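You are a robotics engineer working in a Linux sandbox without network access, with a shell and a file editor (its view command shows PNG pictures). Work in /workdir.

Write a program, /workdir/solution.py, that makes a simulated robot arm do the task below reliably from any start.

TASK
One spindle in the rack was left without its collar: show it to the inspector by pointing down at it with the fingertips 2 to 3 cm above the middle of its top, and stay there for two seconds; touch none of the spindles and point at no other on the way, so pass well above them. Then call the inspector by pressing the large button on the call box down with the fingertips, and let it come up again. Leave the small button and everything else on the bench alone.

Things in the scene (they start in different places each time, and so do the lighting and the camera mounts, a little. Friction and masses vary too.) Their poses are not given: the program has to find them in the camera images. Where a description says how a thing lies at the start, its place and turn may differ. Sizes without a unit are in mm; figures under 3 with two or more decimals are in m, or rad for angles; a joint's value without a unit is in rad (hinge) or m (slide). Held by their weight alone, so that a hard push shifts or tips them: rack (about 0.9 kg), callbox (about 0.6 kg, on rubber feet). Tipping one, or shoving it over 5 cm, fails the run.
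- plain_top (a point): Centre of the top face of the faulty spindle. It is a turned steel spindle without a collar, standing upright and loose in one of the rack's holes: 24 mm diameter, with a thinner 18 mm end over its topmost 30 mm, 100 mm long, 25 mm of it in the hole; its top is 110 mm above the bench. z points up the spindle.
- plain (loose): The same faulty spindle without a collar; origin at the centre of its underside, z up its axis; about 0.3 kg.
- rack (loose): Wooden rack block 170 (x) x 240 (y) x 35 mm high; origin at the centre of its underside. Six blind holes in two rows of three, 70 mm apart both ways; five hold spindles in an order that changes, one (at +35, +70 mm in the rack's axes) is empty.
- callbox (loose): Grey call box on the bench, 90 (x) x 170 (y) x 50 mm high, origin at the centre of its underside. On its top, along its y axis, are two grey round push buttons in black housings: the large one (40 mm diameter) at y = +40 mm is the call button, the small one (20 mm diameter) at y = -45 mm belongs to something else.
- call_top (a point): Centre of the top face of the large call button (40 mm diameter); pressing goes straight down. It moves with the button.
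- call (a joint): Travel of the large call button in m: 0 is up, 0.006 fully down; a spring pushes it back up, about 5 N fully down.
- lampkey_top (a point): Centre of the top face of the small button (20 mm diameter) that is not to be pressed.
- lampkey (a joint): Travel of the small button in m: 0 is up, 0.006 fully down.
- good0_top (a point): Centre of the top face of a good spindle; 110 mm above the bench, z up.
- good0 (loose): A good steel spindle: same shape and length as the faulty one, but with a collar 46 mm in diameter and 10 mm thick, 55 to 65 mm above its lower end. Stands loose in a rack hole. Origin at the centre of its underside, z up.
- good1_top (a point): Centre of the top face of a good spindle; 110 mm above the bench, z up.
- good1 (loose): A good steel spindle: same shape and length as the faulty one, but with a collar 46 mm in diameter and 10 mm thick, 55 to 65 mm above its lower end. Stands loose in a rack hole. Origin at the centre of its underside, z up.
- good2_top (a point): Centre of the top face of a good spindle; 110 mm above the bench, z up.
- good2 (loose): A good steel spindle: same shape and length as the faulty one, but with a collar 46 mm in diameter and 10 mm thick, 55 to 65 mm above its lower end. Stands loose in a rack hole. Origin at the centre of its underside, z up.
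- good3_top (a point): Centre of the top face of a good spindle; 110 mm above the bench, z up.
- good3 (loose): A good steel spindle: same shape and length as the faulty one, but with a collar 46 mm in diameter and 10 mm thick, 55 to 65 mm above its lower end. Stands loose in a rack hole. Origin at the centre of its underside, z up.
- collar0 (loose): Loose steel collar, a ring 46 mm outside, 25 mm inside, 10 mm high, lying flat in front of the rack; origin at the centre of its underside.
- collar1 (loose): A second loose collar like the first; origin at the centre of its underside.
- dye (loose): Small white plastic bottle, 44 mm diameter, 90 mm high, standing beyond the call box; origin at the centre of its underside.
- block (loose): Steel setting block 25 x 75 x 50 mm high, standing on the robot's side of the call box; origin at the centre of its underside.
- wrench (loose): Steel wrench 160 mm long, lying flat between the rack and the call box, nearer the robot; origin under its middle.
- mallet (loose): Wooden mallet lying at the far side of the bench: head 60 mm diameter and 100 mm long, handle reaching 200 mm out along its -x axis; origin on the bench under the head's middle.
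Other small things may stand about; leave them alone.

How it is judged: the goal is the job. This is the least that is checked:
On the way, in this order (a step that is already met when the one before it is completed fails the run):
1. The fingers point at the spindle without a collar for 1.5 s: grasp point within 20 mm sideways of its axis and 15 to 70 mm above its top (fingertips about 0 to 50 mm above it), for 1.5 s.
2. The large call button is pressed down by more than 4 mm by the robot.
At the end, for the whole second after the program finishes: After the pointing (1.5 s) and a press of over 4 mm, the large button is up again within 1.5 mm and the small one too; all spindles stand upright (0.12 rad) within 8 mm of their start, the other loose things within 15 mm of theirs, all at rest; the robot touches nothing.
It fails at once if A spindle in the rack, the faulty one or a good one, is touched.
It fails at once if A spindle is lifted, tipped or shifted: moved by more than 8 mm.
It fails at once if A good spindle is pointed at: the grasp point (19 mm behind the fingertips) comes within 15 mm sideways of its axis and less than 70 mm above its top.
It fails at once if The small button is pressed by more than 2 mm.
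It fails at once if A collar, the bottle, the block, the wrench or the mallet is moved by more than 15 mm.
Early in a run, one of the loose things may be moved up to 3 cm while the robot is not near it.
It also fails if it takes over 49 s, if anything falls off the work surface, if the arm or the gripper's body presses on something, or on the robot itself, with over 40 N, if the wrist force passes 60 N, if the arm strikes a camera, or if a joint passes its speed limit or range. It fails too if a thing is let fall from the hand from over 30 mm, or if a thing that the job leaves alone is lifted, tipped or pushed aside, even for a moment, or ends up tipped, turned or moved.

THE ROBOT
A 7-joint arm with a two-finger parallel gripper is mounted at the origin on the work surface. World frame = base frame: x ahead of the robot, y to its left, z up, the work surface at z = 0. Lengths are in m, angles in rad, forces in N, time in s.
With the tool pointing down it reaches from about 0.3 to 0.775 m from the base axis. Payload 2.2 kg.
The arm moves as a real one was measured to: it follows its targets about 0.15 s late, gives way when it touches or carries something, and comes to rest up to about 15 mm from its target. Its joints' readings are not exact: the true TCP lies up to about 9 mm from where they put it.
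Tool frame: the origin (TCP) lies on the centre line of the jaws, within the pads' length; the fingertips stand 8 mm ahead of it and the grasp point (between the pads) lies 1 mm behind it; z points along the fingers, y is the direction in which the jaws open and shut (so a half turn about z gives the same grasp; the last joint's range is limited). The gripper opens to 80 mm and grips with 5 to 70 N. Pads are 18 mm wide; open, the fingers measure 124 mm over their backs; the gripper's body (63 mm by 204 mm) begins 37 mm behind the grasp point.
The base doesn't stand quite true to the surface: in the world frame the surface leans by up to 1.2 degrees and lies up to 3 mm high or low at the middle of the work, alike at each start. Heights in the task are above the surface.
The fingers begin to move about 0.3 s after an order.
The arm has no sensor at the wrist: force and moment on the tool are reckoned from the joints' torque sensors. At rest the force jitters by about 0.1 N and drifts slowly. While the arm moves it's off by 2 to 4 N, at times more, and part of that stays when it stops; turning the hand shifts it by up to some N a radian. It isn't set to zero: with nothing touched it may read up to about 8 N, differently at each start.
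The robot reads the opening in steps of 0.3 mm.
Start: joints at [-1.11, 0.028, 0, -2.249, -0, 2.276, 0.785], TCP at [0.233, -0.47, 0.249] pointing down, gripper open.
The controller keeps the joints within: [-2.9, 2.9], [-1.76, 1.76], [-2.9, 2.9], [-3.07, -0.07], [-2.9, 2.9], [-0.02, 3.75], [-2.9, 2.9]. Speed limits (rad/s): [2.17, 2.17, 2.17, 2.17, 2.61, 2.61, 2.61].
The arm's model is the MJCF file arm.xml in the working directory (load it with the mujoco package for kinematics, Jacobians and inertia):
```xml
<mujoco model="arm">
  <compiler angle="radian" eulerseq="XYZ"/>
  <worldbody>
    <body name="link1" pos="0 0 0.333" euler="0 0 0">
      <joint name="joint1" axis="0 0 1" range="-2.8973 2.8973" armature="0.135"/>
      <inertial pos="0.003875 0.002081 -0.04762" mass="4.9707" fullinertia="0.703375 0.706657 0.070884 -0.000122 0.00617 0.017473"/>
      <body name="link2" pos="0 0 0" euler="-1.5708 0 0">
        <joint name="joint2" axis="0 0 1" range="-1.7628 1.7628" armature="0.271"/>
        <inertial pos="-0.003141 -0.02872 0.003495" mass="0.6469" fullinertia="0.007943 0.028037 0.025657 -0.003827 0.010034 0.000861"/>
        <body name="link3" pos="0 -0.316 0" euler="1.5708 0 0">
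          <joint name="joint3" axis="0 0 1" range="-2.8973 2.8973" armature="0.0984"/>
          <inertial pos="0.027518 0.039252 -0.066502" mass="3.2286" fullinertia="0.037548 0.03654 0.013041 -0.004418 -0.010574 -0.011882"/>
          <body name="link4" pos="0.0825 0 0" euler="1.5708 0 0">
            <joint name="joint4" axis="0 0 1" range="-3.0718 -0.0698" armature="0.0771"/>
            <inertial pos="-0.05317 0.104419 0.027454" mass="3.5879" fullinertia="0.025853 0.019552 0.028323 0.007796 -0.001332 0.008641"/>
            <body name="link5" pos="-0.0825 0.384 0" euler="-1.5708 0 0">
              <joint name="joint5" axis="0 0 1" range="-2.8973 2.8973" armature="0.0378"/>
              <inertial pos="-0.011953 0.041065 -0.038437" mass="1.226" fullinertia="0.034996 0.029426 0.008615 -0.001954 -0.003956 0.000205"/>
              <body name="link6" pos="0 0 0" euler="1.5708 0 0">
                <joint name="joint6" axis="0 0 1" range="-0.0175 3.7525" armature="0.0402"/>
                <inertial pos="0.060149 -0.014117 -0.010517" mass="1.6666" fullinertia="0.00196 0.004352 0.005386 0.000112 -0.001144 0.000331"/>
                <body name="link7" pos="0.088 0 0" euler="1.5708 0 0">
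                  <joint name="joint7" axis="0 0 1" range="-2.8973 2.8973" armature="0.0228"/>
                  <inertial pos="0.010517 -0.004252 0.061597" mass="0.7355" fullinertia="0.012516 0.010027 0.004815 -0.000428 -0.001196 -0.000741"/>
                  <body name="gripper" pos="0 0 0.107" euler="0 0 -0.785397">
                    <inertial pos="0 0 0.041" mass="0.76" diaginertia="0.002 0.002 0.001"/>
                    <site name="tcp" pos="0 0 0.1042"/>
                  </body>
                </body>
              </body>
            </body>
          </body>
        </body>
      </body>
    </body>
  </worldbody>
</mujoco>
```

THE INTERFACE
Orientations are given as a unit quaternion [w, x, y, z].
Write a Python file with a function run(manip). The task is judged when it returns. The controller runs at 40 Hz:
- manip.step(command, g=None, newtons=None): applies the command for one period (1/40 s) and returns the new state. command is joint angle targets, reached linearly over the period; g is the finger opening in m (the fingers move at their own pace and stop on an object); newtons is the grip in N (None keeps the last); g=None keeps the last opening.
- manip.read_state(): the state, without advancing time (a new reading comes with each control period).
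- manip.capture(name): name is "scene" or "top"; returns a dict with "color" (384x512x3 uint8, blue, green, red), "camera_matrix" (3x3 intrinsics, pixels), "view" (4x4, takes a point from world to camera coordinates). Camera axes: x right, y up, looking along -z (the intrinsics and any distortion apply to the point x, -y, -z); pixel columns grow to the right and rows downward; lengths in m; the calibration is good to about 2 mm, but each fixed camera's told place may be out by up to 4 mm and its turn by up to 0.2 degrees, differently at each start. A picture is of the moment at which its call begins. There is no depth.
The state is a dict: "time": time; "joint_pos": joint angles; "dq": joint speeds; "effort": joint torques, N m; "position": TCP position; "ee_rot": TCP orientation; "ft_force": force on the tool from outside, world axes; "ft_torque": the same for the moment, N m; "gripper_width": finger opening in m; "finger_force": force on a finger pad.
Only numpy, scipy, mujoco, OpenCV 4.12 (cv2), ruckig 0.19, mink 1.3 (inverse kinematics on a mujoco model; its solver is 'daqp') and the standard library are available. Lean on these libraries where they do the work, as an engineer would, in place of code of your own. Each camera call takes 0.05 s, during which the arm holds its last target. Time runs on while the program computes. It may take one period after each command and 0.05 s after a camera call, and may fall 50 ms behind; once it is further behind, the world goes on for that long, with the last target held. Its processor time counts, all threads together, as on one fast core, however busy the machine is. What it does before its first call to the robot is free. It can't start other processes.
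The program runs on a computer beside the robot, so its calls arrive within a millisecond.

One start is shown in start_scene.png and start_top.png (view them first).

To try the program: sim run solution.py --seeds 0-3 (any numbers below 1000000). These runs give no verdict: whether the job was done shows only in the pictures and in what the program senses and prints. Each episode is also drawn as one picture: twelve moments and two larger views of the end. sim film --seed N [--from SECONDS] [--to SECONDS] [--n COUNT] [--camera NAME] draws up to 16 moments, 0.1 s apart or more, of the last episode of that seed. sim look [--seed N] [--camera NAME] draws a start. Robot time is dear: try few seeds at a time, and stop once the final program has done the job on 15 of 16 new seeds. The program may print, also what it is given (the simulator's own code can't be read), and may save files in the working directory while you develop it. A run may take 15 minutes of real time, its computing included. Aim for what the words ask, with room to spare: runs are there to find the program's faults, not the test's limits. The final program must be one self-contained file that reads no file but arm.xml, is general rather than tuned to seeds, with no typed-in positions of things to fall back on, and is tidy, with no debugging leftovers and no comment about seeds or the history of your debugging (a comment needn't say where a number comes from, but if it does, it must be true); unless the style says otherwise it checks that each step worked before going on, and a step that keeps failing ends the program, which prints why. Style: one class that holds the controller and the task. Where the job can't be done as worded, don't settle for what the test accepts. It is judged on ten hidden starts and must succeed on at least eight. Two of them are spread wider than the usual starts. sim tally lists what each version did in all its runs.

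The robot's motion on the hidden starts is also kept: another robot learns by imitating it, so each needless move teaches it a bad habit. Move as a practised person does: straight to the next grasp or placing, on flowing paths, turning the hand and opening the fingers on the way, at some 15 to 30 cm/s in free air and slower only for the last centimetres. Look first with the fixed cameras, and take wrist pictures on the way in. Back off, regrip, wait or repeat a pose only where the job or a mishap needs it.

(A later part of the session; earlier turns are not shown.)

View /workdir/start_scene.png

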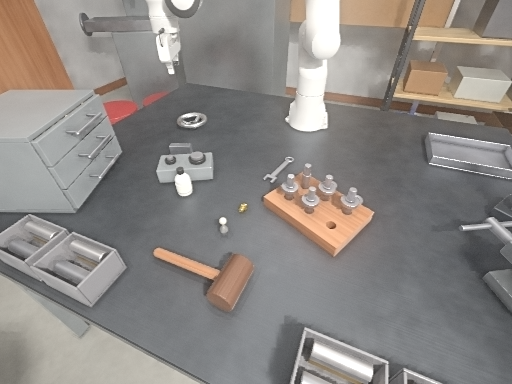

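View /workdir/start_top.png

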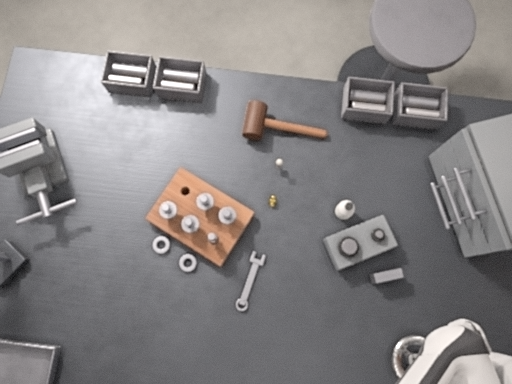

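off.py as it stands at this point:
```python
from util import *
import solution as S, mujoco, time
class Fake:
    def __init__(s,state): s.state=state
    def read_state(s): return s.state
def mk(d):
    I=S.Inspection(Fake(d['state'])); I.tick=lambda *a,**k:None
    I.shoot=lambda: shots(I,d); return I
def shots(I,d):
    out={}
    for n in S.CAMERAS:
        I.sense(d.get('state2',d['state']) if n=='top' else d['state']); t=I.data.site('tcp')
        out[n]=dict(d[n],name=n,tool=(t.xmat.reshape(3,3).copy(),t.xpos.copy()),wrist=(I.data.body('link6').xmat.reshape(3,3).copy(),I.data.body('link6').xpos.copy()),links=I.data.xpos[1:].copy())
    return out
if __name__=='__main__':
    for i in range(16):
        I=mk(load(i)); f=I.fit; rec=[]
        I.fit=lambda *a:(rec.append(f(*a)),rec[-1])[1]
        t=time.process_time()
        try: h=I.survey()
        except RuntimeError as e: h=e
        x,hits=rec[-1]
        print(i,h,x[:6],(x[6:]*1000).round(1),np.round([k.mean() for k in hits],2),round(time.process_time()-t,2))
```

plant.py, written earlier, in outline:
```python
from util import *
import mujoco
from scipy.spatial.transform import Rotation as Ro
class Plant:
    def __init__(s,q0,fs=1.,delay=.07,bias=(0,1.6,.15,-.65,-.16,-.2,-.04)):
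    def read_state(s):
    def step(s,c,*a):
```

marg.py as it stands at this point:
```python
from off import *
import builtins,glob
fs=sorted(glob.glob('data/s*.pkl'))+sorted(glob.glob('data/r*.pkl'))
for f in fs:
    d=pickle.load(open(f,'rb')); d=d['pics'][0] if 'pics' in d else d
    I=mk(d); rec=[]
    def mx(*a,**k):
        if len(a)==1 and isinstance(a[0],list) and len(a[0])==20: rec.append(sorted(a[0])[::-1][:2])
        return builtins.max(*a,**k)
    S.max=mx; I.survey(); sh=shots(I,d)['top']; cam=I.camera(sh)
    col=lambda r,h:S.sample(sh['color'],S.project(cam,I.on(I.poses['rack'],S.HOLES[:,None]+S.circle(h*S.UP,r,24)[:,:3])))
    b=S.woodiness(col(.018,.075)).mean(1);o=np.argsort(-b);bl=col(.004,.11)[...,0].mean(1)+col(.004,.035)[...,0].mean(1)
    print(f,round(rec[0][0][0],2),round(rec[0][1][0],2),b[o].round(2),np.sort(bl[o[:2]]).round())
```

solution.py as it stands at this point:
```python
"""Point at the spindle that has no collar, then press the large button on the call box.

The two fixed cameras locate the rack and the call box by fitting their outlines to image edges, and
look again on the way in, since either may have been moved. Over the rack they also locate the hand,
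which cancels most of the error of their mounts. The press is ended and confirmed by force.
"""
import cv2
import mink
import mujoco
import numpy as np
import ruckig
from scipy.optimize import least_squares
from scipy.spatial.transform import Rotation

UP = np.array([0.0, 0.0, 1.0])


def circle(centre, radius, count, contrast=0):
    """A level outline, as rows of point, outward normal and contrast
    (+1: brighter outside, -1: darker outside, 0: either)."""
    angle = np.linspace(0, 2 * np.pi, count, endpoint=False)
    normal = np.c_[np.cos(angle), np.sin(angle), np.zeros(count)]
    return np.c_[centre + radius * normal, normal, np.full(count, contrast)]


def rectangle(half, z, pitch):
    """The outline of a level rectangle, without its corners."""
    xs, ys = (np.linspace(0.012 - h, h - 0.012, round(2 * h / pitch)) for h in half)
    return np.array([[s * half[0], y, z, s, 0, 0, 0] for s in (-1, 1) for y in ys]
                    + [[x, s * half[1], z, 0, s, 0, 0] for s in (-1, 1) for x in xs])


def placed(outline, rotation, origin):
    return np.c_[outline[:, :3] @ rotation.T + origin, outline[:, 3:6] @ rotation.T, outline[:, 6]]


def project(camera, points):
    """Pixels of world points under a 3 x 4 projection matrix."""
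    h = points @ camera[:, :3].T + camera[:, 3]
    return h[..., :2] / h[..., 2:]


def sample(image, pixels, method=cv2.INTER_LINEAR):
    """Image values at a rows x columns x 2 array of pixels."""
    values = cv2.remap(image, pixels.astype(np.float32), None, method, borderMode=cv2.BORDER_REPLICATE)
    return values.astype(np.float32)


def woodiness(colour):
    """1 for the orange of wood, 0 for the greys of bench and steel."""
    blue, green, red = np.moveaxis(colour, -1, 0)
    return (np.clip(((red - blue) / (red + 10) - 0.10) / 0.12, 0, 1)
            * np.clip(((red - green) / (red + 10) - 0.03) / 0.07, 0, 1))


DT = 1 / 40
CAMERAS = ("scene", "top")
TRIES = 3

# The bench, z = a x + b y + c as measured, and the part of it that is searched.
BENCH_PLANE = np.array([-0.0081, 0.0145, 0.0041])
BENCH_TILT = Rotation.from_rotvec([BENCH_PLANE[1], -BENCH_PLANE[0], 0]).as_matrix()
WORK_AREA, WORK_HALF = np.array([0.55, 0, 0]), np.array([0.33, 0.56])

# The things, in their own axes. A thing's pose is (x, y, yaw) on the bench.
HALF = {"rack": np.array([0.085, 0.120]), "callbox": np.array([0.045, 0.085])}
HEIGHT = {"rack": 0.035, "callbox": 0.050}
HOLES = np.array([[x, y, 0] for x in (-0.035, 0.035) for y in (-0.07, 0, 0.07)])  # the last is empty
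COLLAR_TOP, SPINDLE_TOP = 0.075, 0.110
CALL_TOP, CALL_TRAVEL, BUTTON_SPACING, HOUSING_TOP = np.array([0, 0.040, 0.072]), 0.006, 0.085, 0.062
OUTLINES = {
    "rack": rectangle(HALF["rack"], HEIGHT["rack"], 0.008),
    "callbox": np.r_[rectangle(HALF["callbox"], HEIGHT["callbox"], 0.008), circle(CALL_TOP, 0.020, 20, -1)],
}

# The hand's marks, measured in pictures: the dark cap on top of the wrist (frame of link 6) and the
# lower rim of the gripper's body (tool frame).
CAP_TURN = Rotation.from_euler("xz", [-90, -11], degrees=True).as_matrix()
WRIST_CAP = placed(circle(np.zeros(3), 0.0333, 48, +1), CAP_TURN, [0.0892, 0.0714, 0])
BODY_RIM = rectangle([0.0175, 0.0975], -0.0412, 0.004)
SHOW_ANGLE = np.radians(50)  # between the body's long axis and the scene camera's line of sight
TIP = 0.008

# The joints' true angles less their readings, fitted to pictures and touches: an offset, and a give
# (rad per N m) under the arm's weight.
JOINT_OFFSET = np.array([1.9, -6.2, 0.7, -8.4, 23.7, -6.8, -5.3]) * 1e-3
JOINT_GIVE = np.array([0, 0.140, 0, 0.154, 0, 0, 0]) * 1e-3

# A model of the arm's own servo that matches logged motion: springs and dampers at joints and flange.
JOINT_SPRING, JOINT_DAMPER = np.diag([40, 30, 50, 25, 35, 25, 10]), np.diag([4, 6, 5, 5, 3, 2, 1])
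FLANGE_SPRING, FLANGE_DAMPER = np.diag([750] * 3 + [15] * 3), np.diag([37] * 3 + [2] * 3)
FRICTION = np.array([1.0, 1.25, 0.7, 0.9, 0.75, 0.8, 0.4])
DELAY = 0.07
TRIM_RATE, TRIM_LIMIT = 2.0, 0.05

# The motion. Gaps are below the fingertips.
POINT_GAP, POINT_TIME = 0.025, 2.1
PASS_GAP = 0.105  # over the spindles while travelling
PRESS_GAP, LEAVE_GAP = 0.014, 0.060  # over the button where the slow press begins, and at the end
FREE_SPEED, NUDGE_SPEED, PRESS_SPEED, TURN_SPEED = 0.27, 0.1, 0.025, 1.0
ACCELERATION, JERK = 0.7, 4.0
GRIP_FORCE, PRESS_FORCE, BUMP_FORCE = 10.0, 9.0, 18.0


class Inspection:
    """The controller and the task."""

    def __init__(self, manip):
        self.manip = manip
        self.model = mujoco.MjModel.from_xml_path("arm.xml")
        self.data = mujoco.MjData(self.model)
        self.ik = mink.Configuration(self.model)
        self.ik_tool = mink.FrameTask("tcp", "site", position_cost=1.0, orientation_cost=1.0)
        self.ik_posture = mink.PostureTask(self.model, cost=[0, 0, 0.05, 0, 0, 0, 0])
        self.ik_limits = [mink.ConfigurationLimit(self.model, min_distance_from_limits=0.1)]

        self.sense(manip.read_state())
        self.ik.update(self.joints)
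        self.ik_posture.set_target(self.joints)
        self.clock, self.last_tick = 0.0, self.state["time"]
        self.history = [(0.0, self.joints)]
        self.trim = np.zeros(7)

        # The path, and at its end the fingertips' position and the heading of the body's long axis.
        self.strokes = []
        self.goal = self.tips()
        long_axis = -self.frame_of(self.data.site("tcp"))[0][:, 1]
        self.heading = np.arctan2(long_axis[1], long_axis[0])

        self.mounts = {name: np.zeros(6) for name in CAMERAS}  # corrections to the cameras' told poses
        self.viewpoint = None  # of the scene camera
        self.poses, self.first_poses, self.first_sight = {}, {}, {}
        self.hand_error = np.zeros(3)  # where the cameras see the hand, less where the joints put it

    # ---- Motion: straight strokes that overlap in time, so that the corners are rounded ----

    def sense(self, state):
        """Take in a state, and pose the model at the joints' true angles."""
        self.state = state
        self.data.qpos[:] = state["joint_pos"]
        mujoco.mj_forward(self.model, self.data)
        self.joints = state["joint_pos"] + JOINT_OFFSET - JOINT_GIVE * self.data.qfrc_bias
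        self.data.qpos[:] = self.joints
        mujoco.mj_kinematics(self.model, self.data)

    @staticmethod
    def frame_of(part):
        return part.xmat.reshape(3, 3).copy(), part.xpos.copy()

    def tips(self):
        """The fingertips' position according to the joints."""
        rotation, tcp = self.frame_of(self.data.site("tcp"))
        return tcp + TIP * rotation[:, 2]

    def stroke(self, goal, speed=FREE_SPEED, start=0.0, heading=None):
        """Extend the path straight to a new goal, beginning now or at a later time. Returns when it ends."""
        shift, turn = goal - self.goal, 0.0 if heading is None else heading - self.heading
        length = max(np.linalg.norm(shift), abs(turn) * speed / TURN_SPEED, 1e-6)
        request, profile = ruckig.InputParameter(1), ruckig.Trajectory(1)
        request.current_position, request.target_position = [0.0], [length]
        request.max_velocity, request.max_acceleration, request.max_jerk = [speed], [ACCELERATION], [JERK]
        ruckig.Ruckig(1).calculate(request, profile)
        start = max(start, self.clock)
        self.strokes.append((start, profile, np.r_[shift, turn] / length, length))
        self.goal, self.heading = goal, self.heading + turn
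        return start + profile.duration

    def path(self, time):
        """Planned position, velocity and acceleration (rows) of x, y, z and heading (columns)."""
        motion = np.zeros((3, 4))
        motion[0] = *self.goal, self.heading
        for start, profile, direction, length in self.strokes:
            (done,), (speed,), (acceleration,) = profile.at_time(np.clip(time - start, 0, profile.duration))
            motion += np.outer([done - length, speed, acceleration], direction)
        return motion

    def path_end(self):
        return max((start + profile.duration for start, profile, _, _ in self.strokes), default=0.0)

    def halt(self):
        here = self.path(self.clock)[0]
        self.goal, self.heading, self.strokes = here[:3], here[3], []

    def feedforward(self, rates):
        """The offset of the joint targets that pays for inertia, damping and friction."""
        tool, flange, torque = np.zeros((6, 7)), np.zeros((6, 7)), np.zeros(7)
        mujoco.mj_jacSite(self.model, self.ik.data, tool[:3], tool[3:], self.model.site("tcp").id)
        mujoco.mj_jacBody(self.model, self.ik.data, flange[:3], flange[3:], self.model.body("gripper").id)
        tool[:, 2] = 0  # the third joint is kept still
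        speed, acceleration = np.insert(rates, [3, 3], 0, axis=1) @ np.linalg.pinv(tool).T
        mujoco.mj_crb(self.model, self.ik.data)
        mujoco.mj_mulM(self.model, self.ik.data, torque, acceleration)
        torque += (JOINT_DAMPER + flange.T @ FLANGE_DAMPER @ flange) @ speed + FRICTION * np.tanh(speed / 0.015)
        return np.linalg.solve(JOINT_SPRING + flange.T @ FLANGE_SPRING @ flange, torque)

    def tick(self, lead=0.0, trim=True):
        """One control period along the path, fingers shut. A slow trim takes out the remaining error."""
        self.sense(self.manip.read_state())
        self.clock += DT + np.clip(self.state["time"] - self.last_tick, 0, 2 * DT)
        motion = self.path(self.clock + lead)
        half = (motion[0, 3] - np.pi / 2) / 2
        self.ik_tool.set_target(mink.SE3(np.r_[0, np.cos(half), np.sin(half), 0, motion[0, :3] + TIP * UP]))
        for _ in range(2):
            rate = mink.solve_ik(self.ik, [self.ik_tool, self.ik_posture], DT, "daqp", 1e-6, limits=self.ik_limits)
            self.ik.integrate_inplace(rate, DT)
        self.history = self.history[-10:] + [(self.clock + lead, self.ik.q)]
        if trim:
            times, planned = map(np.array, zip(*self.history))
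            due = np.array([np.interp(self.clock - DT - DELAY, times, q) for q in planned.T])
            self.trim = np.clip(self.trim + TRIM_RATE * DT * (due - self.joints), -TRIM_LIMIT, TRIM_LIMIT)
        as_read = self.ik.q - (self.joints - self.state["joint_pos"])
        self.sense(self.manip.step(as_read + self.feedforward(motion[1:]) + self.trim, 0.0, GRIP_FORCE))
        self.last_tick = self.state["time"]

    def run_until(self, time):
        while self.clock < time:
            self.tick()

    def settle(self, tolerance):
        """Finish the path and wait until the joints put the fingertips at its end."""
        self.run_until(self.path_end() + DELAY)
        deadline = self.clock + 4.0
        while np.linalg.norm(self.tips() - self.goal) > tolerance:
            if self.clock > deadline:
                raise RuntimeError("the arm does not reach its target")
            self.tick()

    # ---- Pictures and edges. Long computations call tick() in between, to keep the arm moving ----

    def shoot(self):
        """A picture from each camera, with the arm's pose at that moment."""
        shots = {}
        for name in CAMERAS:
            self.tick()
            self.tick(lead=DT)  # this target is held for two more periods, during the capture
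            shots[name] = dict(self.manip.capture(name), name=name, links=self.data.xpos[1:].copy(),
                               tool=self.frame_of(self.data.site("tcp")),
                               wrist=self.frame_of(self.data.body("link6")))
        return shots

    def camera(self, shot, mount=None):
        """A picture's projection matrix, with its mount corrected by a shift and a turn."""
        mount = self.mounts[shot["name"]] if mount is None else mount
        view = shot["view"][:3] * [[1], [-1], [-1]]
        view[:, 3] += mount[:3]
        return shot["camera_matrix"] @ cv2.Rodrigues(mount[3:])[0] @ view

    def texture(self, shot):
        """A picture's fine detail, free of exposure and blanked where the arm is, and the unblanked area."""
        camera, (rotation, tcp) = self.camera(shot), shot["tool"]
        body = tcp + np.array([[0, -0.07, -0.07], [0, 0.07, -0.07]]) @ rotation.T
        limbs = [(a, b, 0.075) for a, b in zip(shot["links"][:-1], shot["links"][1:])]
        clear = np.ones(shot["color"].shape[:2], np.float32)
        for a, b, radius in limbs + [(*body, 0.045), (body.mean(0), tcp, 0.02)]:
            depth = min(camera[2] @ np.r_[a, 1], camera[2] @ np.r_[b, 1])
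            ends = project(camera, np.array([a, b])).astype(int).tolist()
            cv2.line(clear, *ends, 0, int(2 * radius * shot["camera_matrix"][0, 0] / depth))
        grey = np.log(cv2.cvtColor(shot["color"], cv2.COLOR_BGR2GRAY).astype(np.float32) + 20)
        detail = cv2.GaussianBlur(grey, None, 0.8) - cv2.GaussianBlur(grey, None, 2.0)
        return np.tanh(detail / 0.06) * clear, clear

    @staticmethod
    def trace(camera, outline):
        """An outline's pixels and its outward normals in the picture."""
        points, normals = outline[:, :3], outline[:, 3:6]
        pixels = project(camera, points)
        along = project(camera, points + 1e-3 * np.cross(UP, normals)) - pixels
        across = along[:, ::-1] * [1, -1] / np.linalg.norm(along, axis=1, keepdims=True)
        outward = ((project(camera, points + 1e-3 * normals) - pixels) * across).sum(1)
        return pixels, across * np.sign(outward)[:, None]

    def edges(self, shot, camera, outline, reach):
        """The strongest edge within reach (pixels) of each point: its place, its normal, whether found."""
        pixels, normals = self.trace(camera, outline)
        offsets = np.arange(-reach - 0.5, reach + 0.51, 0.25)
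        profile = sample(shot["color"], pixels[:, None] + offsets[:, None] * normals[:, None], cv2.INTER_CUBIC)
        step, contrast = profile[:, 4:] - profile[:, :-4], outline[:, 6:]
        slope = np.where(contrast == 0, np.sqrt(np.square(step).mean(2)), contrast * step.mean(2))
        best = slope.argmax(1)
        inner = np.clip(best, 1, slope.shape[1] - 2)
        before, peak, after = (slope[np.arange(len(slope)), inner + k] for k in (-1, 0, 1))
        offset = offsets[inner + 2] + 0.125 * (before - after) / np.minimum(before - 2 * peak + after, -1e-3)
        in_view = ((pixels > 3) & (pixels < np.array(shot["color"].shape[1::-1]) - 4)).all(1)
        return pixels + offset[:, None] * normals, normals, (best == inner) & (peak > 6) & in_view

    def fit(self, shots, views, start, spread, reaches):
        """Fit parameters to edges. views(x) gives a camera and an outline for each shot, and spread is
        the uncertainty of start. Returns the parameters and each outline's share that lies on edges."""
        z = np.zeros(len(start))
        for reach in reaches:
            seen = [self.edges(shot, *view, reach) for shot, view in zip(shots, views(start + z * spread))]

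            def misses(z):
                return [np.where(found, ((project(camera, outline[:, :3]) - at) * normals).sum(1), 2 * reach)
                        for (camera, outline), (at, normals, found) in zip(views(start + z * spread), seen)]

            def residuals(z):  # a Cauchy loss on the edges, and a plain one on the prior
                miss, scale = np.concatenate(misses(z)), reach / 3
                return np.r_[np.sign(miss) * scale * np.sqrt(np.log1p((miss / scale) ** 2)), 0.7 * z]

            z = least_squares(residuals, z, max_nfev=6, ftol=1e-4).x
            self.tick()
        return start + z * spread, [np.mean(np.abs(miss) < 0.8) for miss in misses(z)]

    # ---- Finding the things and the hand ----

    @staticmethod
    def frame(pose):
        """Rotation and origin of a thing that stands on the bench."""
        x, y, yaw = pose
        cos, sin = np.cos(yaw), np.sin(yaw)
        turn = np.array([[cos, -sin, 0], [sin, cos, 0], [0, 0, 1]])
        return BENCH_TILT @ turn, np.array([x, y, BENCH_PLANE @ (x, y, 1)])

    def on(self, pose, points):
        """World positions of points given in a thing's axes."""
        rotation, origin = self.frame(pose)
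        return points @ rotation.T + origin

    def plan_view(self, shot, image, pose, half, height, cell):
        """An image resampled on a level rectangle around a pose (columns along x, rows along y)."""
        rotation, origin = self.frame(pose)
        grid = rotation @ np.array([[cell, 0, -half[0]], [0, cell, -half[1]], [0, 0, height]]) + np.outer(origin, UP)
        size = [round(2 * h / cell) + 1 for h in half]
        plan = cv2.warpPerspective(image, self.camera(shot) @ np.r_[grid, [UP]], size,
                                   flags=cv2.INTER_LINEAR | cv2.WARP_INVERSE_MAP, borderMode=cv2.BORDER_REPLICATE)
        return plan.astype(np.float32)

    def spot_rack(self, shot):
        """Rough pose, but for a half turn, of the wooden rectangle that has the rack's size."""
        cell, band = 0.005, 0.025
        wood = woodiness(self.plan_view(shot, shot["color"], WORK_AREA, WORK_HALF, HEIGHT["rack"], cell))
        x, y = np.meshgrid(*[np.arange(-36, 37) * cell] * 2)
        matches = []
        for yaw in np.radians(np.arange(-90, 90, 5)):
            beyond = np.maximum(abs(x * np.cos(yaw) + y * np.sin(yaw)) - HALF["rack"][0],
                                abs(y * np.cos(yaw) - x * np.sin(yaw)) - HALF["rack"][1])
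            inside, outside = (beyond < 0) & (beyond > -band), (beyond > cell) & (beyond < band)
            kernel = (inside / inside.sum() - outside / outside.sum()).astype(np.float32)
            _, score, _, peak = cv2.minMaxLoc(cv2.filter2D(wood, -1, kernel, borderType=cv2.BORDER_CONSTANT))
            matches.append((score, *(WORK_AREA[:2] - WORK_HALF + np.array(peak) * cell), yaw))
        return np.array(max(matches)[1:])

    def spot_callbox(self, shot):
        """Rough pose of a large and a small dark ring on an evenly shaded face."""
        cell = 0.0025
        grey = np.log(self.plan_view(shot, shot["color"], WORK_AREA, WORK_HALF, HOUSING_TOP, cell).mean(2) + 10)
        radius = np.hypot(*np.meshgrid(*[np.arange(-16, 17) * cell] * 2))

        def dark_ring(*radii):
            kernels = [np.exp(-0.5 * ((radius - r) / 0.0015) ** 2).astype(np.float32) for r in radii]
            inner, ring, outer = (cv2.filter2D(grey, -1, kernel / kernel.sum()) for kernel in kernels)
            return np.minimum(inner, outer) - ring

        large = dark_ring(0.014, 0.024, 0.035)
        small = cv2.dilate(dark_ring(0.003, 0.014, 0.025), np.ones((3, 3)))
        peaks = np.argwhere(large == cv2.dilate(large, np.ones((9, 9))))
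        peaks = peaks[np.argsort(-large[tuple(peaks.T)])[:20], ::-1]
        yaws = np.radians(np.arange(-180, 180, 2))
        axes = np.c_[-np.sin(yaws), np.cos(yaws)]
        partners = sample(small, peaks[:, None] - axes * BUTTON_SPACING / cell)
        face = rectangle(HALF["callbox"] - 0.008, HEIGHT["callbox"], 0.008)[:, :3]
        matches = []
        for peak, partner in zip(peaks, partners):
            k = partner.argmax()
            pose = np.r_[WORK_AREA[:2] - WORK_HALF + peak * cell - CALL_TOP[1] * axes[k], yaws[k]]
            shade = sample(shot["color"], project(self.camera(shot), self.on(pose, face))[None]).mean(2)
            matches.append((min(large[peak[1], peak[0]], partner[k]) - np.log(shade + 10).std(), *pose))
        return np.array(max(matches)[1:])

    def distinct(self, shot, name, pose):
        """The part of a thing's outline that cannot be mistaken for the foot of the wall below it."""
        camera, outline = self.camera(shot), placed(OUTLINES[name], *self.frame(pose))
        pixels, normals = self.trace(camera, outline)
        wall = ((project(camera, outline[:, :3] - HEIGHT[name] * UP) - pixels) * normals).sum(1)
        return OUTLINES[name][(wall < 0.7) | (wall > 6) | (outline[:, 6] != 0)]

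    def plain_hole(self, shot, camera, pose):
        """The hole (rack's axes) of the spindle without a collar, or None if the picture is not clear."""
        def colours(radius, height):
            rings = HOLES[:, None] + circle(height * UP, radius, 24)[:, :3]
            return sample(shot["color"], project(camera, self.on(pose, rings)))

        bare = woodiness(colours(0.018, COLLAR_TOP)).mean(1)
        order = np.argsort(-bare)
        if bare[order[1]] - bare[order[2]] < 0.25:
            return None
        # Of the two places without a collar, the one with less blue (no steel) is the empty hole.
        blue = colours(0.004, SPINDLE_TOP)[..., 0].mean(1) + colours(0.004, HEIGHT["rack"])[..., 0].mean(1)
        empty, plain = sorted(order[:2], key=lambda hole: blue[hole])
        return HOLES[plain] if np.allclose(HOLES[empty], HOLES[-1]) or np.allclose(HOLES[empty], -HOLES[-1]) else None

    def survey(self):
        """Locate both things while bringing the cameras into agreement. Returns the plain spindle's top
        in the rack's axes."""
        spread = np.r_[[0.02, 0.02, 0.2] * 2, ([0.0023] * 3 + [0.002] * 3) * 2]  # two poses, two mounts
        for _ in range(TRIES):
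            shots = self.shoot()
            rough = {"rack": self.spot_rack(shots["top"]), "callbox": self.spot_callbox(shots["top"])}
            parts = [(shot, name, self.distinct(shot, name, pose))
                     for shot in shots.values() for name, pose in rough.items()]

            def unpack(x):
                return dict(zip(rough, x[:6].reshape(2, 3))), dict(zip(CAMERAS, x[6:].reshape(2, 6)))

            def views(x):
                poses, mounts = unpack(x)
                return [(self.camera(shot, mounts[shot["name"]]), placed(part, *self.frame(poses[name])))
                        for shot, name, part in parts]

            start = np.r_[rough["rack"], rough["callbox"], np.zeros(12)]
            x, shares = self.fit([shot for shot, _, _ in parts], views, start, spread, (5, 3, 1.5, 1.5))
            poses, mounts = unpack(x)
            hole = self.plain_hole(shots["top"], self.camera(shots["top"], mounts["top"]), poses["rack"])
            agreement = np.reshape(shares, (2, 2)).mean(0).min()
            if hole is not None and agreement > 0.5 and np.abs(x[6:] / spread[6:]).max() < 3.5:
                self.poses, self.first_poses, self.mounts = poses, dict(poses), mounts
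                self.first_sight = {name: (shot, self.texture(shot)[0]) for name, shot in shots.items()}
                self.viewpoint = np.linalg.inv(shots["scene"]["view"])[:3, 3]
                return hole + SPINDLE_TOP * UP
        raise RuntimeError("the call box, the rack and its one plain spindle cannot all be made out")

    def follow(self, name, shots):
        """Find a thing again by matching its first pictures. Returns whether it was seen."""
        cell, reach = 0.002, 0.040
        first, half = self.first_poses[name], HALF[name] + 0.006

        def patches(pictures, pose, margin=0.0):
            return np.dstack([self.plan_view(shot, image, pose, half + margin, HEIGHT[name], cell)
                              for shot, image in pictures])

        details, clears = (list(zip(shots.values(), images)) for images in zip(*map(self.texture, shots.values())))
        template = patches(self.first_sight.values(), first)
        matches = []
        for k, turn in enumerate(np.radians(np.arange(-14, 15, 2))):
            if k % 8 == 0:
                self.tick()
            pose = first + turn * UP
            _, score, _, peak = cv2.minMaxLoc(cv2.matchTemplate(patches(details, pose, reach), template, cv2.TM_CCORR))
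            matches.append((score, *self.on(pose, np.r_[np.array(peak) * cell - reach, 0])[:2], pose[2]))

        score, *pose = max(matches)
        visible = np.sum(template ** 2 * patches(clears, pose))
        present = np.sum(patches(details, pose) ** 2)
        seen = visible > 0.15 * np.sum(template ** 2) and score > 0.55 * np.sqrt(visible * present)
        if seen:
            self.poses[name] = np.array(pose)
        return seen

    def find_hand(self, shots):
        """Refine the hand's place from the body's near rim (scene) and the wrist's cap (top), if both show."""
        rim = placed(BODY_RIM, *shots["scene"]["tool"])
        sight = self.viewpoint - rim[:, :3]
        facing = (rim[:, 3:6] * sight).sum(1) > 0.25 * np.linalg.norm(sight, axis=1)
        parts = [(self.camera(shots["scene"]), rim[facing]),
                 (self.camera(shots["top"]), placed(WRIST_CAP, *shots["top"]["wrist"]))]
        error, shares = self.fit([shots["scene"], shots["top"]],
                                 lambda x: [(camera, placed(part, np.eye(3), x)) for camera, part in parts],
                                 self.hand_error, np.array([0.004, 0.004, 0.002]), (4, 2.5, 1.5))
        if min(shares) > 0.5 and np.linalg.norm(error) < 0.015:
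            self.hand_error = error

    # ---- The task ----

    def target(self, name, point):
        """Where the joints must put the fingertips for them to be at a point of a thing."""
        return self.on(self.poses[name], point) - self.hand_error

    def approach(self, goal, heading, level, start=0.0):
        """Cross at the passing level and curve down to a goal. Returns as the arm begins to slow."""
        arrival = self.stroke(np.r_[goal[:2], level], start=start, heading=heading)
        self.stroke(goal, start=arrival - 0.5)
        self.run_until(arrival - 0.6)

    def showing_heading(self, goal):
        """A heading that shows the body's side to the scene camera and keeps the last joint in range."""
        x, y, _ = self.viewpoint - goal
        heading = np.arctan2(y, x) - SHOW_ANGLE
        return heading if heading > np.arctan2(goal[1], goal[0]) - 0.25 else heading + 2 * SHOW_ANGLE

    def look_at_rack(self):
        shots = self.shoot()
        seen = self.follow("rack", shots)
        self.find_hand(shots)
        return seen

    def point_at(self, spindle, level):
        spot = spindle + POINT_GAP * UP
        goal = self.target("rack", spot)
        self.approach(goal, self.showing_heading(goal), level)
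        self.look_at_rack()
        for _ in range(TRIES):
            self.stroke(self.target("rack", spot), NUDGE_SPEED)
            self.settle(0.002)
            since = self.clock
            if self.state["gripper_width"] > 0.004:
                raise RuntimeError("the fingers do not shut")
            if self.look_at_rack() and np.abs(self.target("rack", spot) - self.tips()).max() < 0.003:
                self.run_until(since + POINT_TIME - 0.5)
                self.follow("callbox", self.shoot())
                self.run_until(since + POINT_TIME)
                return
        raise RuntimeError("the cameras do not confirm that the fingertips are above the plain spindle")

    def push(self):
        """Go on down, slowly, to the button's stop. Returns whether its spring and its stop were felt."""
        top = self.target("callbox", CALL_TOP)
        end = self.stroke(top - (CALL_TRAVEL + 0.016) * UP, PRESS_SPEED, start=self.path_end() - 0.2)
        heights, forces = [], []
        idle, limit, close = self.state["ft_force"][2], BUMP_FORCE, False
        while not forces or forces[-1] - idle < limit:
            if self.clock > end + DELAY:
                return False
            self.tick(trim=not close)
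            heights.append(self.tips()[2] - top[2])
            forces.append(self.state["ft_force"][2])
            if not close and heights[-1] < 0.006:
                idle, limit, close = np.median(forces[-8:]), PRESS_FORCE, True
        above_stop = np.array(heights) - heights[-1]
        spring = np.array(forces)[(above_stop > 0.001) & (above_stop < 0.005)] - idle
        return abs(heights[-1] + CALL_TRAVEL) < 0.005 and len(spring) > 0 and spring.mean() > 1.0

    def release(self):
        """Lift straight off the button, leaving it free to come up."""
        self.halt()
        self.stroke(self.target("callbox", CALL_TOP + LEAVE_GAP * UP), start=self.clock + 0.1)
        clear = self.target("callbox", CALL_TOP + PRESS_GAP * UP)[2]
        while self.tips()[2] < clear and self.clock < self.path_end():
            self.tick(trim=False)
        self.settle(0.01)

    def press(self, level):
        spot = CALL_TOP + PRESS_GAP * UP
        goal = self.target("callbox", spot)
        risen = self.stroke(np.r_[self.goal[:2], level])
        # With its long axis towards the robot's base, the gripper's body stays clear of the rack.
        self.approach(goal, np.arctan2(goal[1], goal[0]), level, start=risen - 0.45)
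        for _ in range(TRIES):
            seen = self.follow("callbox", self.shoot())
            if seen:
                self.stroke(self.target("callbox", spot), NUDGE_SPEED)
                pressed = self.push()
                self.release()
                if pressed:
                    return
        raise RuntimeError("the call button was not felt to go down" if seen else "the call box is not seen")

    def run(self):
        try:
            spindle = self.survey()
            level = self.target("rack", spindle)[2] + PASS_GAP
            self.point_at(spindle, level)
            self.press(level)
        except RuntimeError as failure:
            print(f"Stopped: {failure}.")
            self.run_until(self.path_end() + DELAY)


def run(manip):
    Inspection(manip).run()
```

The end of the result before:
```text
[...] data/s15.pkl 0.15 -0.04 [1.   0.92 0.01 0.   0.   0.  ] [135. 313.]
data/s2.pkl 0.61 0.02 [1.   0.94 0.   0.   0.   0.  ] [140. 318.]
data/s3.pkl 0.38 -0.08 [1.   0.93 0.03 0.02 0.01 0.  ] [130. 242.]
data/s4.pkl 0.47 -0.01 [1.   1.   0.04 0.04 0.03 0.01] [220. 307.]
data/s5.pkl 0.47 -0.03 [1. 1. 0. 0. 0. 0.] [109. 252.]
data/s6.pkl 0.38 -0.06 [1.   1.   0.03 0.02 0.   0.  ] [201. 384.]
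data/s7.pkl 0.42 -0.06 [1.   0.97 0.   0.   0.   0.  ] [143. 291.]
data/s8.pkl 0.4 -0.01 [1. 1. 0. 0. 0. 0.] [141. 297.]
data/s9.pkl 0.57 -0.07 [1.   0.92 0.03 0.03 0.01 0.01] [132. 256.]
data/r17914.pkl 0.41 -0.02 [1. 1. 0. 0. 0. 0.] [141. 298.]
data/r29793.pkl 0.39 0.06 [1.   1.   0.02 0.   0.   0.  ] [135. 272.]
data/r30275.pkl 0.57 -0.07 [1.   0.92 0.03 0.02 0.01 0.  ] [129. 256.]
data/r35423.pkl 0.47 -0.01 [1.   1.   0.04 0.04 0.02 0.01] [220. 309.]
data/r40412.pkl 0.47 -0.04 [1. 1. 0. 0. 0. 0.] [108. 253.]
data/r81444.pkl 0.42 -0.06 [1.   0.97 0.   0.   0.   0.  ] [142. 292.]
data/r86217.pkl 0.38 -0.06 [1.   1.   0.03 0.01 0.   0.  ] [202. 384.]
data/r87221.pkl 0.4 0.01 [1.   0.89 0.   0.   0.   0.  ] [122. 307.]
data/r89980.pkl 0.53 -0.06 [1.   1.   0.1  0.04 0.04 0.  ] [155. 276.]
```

```bash
cd /workdir; python - <<'E'
s=open('solution.py').read()
def rep(a,b):
    global s
    assert s.count(a)==1,a
    s=s.replace(a,b)
def between(a,b,new):
    global s
    i=s.index(a);j=s.index(b,i);s=s[:i]+new+s[j:]
rep('"""Rough pose of a large and a small dark ring on an evenly shaded face."""','"""The likeliest rough poses of a large and a small dark ring on an evenly shaded face."""')
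rep('''np.log(shade + 10).std(), *pose))
        return np.array(max(matches)[1:])''','''np.log(shade + 10).std(), *pose))
        return np.array(sorted(matches, reverse=True))[:3, 1:]''')
between("        # Of the two places","    def follow",'''        # Of the two places without a collar, the empty one is on the rack's diagonal and shows no steel.
        diagonal = np.isclose(HOLES[:, 0] * HOLES[:, 1], HOLES[-1, 0] * HOLES[-1, 1])
        steel = 1 - woodiness(colours(0.004, SPINDLE_TOP)).mean(1)
        empty, plain = sorted(order[:2], key=lambda hole: (not diagonal[hole], steel[hole]))
        return HOLES[plain] if diagonal[empty] else None

    def align(self, shots, rough):
        """Refine both things' poses together with the cameras' mounts. Returns poses, mounts and whether
        the result is credible."""
        parts = [(shot, name, self.distinct(shot, name, pose))
                 for shot in shots.values() for name, pose in rough.items()]

        def unpack(x):
            return dict(zip(rough, x[:6].reshape(2, 3))), dict(zip(CAMERAS, x[6:].reshape(2, 6)))

        def views(x):
            poses, mounts = unpack(x)
            return [(self.camera(shot, mounts[shot["name"]]), placed(part, *self.frame(poses[name])))
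                    for shot, name, part in parts]

        start = np.concatenate([*rough.values(), np.zeros(12)])
        spread = np.r_[[0.02, 0.02, 0.2] * 2, ([0.0023] * 3 + [0.002] * 3) * 2]
        x, shares = self.fit([shot for shot, _, _ in parts], views, start, spread, (5, 3, 1.5, 1.5))
        credible = np.reshape(shares, (2, 2)).mean(0).min() > 0.55 and np.abs(x[6:] / spread[6:]).max() < 3.5
        return *unpack(x), credible

    def survey(self):
        """Locate the rack and the call box. Returns the plain spindle's top in the rack's axes."""
        for _ in range(TRIES):
            shots = self.shoot()
            rack = self.spot_rack(shots["top"])
            for callbox in self.spot_callbox(shots["top"]):
                poses, mounts, credible = self.align(shots, {"rack": rack, "callbox": callbox})
                hole = self.plain_hole(shots["top"], self.camera(shots["top"], mounts["top"]), poses["rack"])
                if credible and hole is not None:
                    self.poses, self.first_poses, self.mounts = poses, dict(poses), mounts
                    self.first_sight = {name: (shot, self.texture(shot)[0]) for name, shot in shots.items()}
                    self.viewpoint = np.linalg.inv(shots["scene"]["view"])[:3, 3]
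                    return hole + SPINDLE_TOP * UP
        raise RuntimeError("the call box, the rack and its one plain spindle cannot all be made out")

''')
open('solution.py','w').write(s)
E
cat > marg.py <<'E'
from off import *
import glob,sys
fs=sorted(glob.glob(sys.argv[1]))
for f in fs:
    d=pickle.load(open(f,'rb')); d=d['pics'][0] if 'pics' in d else d
    I=mk(d); shs=shots(I,d); sh=shs['top'];fit=I.fit; rec=[]; I.fit=lambda *a:(rec.append(fit(*a)),rec[-1])[1]
    r=I.spot_rack(sh); cs=I.spot_callbox(sh); flip=cs[0]+[0,0,np.pi]
    ok=[I.align(shs,{'rack':r,'callbox':c})[2] for c in [*cs,flip]]
    sh_=[np.reshape(x[1],(2,2)).mean(0).round(2) for x in rec]
    h=I.survey(); cam=I.camera(sh)
    col=lambda r,h:S.sample(sh['color'],S.project(cam,I.on(I.poses['rack'],S.HOLES[:,None]+S.circle(h*S.UP,r,24)[:,:3])))
    b=S.woodiness(col(.018,.075)).mean(1);o=np.argsort(-b);bl=1-S.woodiness(col(.004,.11)).mean(1)
    print(f,h,np.array(ok).astype(int),sh_[0],[float(x[1]) for x in sh_[1:]],np.sort(bl[o[:2]]).round(2))
E
python marg.py 'data/s*.pkl'
cat > tm2.py <<'E'
from plant import *
import solution as S
q0=np.array([-1.1101,0.0307,0.0001,-2.2481,0,2.2763,0.7854])
for sp,bt in (((.78,.2),(.7,-.3)),((.72,-.36),(.72,.38)),((.36,-.3),(.36,.3)),((.36,.05),(.4,-.3)),((.8,-.05),(.78,.15)),((.5,.45),(.4,-.1))):
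    P=Plant(q0); I=S.Inspection(P); I.viewpoint=np.array([1.05,.18,.54]); L=[]; st=P.step
    def step(c,*a): s=st(c);L.append((I.tips(),I.path(I.clock-S.DELAY-S.DT)[0,:3],s['dq'],s['joint_pos']));return s
    I.manip=type('W',(),dict(step=staticmethod(step),read_state=P.read_state))
    g=np.array([*sp,.135]); I.run_until(.3); I.approach(g,I.showing_heading(g),.215); I.settle(.002); t=I.clock-I.path_end()
    g=np.array([*bt,.086]); r=I.stroke(np.r_[I.goal[:2],.215]); I.approach(g,np.arctan2(g[1],g[0]),.215,r-.45); I.settle(.003)
    A=[np.array(a) for a in zip(*L)]
    print(sp,round(t,2),(abs(A[0]-A[1]).max(0)*1000).round(1),abs(A[2]).max(0).round(2),A[3].min(0).round(2),A[3].max(0).round(2))
E
python tm2.py
```

```text
data/s0.pkl [-0.035  0.     0.11 ] [1 0 0 1] [0.88 0.94] [0.28, 0.3, 0.68] [0. 1.]
data/s1.pkl [ 0.035 -0.07   0.11 ] [1 0 0 1] [0.94 0.82] [0.23, 0.29, 0.56] [0.   0.94]
data/s10.pkl [-0.035 -0.07   0.11 ] [1 0 0 1] [0.93 0.97] [0.49, 0.26, 0.71] [0.   0.89]
data/s11.pkl [-0.035  0.07   0.11 ] [1 0 0 1] [0.9  0.93] [0.14, 0.14, 0.7] [0.   0.95]
data/s12.pkl [ 0.035 -0.07   0.11 ] [1 0 0 1] [0.86 0.94] [0.17, 0.22, 0.68] [0. 1.]
data/s13.pkl [-0.035  0.     0.11 ] [1 0 0 1] [0.87 0.94] [0.15, 0.2, 0.73] [0. 1.]
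data/s14.pkl [-0.035 -0.07   0.11 ] [1 0 0 1] [0.84 0.96] [0.28, 0.28, 0.7] [0. 1.]
data/s15.pkl [-0.035  0.     0.11 ] [1 0 0 1] [0.95 0.92] [0.24, 0.27, 0.69] [0. 1.]
data/s2.pkl [0.035 0.    0.11 ] [1 0 0 1] [0.9  0.95] [0.27, 0.3, 0.75] [0. 1.]
data/s3.pkl [-0.035 -0.07   0.11 ] [1 0 0 1] [0.83 0.94] [0.23, 0.33, 0.7] [0.   0.97]
data/s4.pkl [-0.035 -0.07   0.11 ] [1 0 0 1] [0.88 0.96] [0.2, 0.17, 0.75] [0.   0.92]
data/s5.pkl [0.035 0.    0.11 ] [1 0 0 1] [0.87 0.97] [0.28, 0.13, 0.74] [0. 1.]
data/s6.pkl [-0.035  0.07   0.11 ] [1 0 0 1] [0.91 0.96] [0.24, 0.26, 0.7] [0.  0.9]
data/s7.pkl [ 0.035 -0.07   0.11 ] [1 0 0 1] [0.89 0.94] [0.3, 0.43, 0.75] [0.   0.98]
data/s8.pkl [-0.035  0.07   0.11 ] [1 0 0 1] [0.95 0.95] [0.29, 0.22, 0.7] [0. 1.]
data/s9.pkl [-0.035  0.     0.11 ] [1 0 0 1] [0.89 0.88] [0.42, 0.22, 0.65] [0.   0.96]
(0.78, 0.2) 1.31 [41.8  7.9 52.7] [ 0.57  6.9   0.07 15.86  0.16  6.71  0.49] [-1.11 -0.09 -0.   -2.42 -0.03  1.5   0.79] [ 0.25  1.34  0.   -0.07  0.    2.34  2.36]
Traceback (most recent call last):
  File "/workdir/tm2.py", line 9, in <module>
    g=np.array([*bt,.086]); r=I.stroke(np.r_[I.goal[:2],.215]); I.approach(g,np.arctan2(g[1],g[0]),.215,r-.45); I.settle(.003)
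                                                                                                                ~~~~~~~~^^^^^^
  File "/workdir/solution.py", line 225, in settle
    raise RuntimeError("the arm does not reach its target")
RuntimeError: the arm does not reach its target
```

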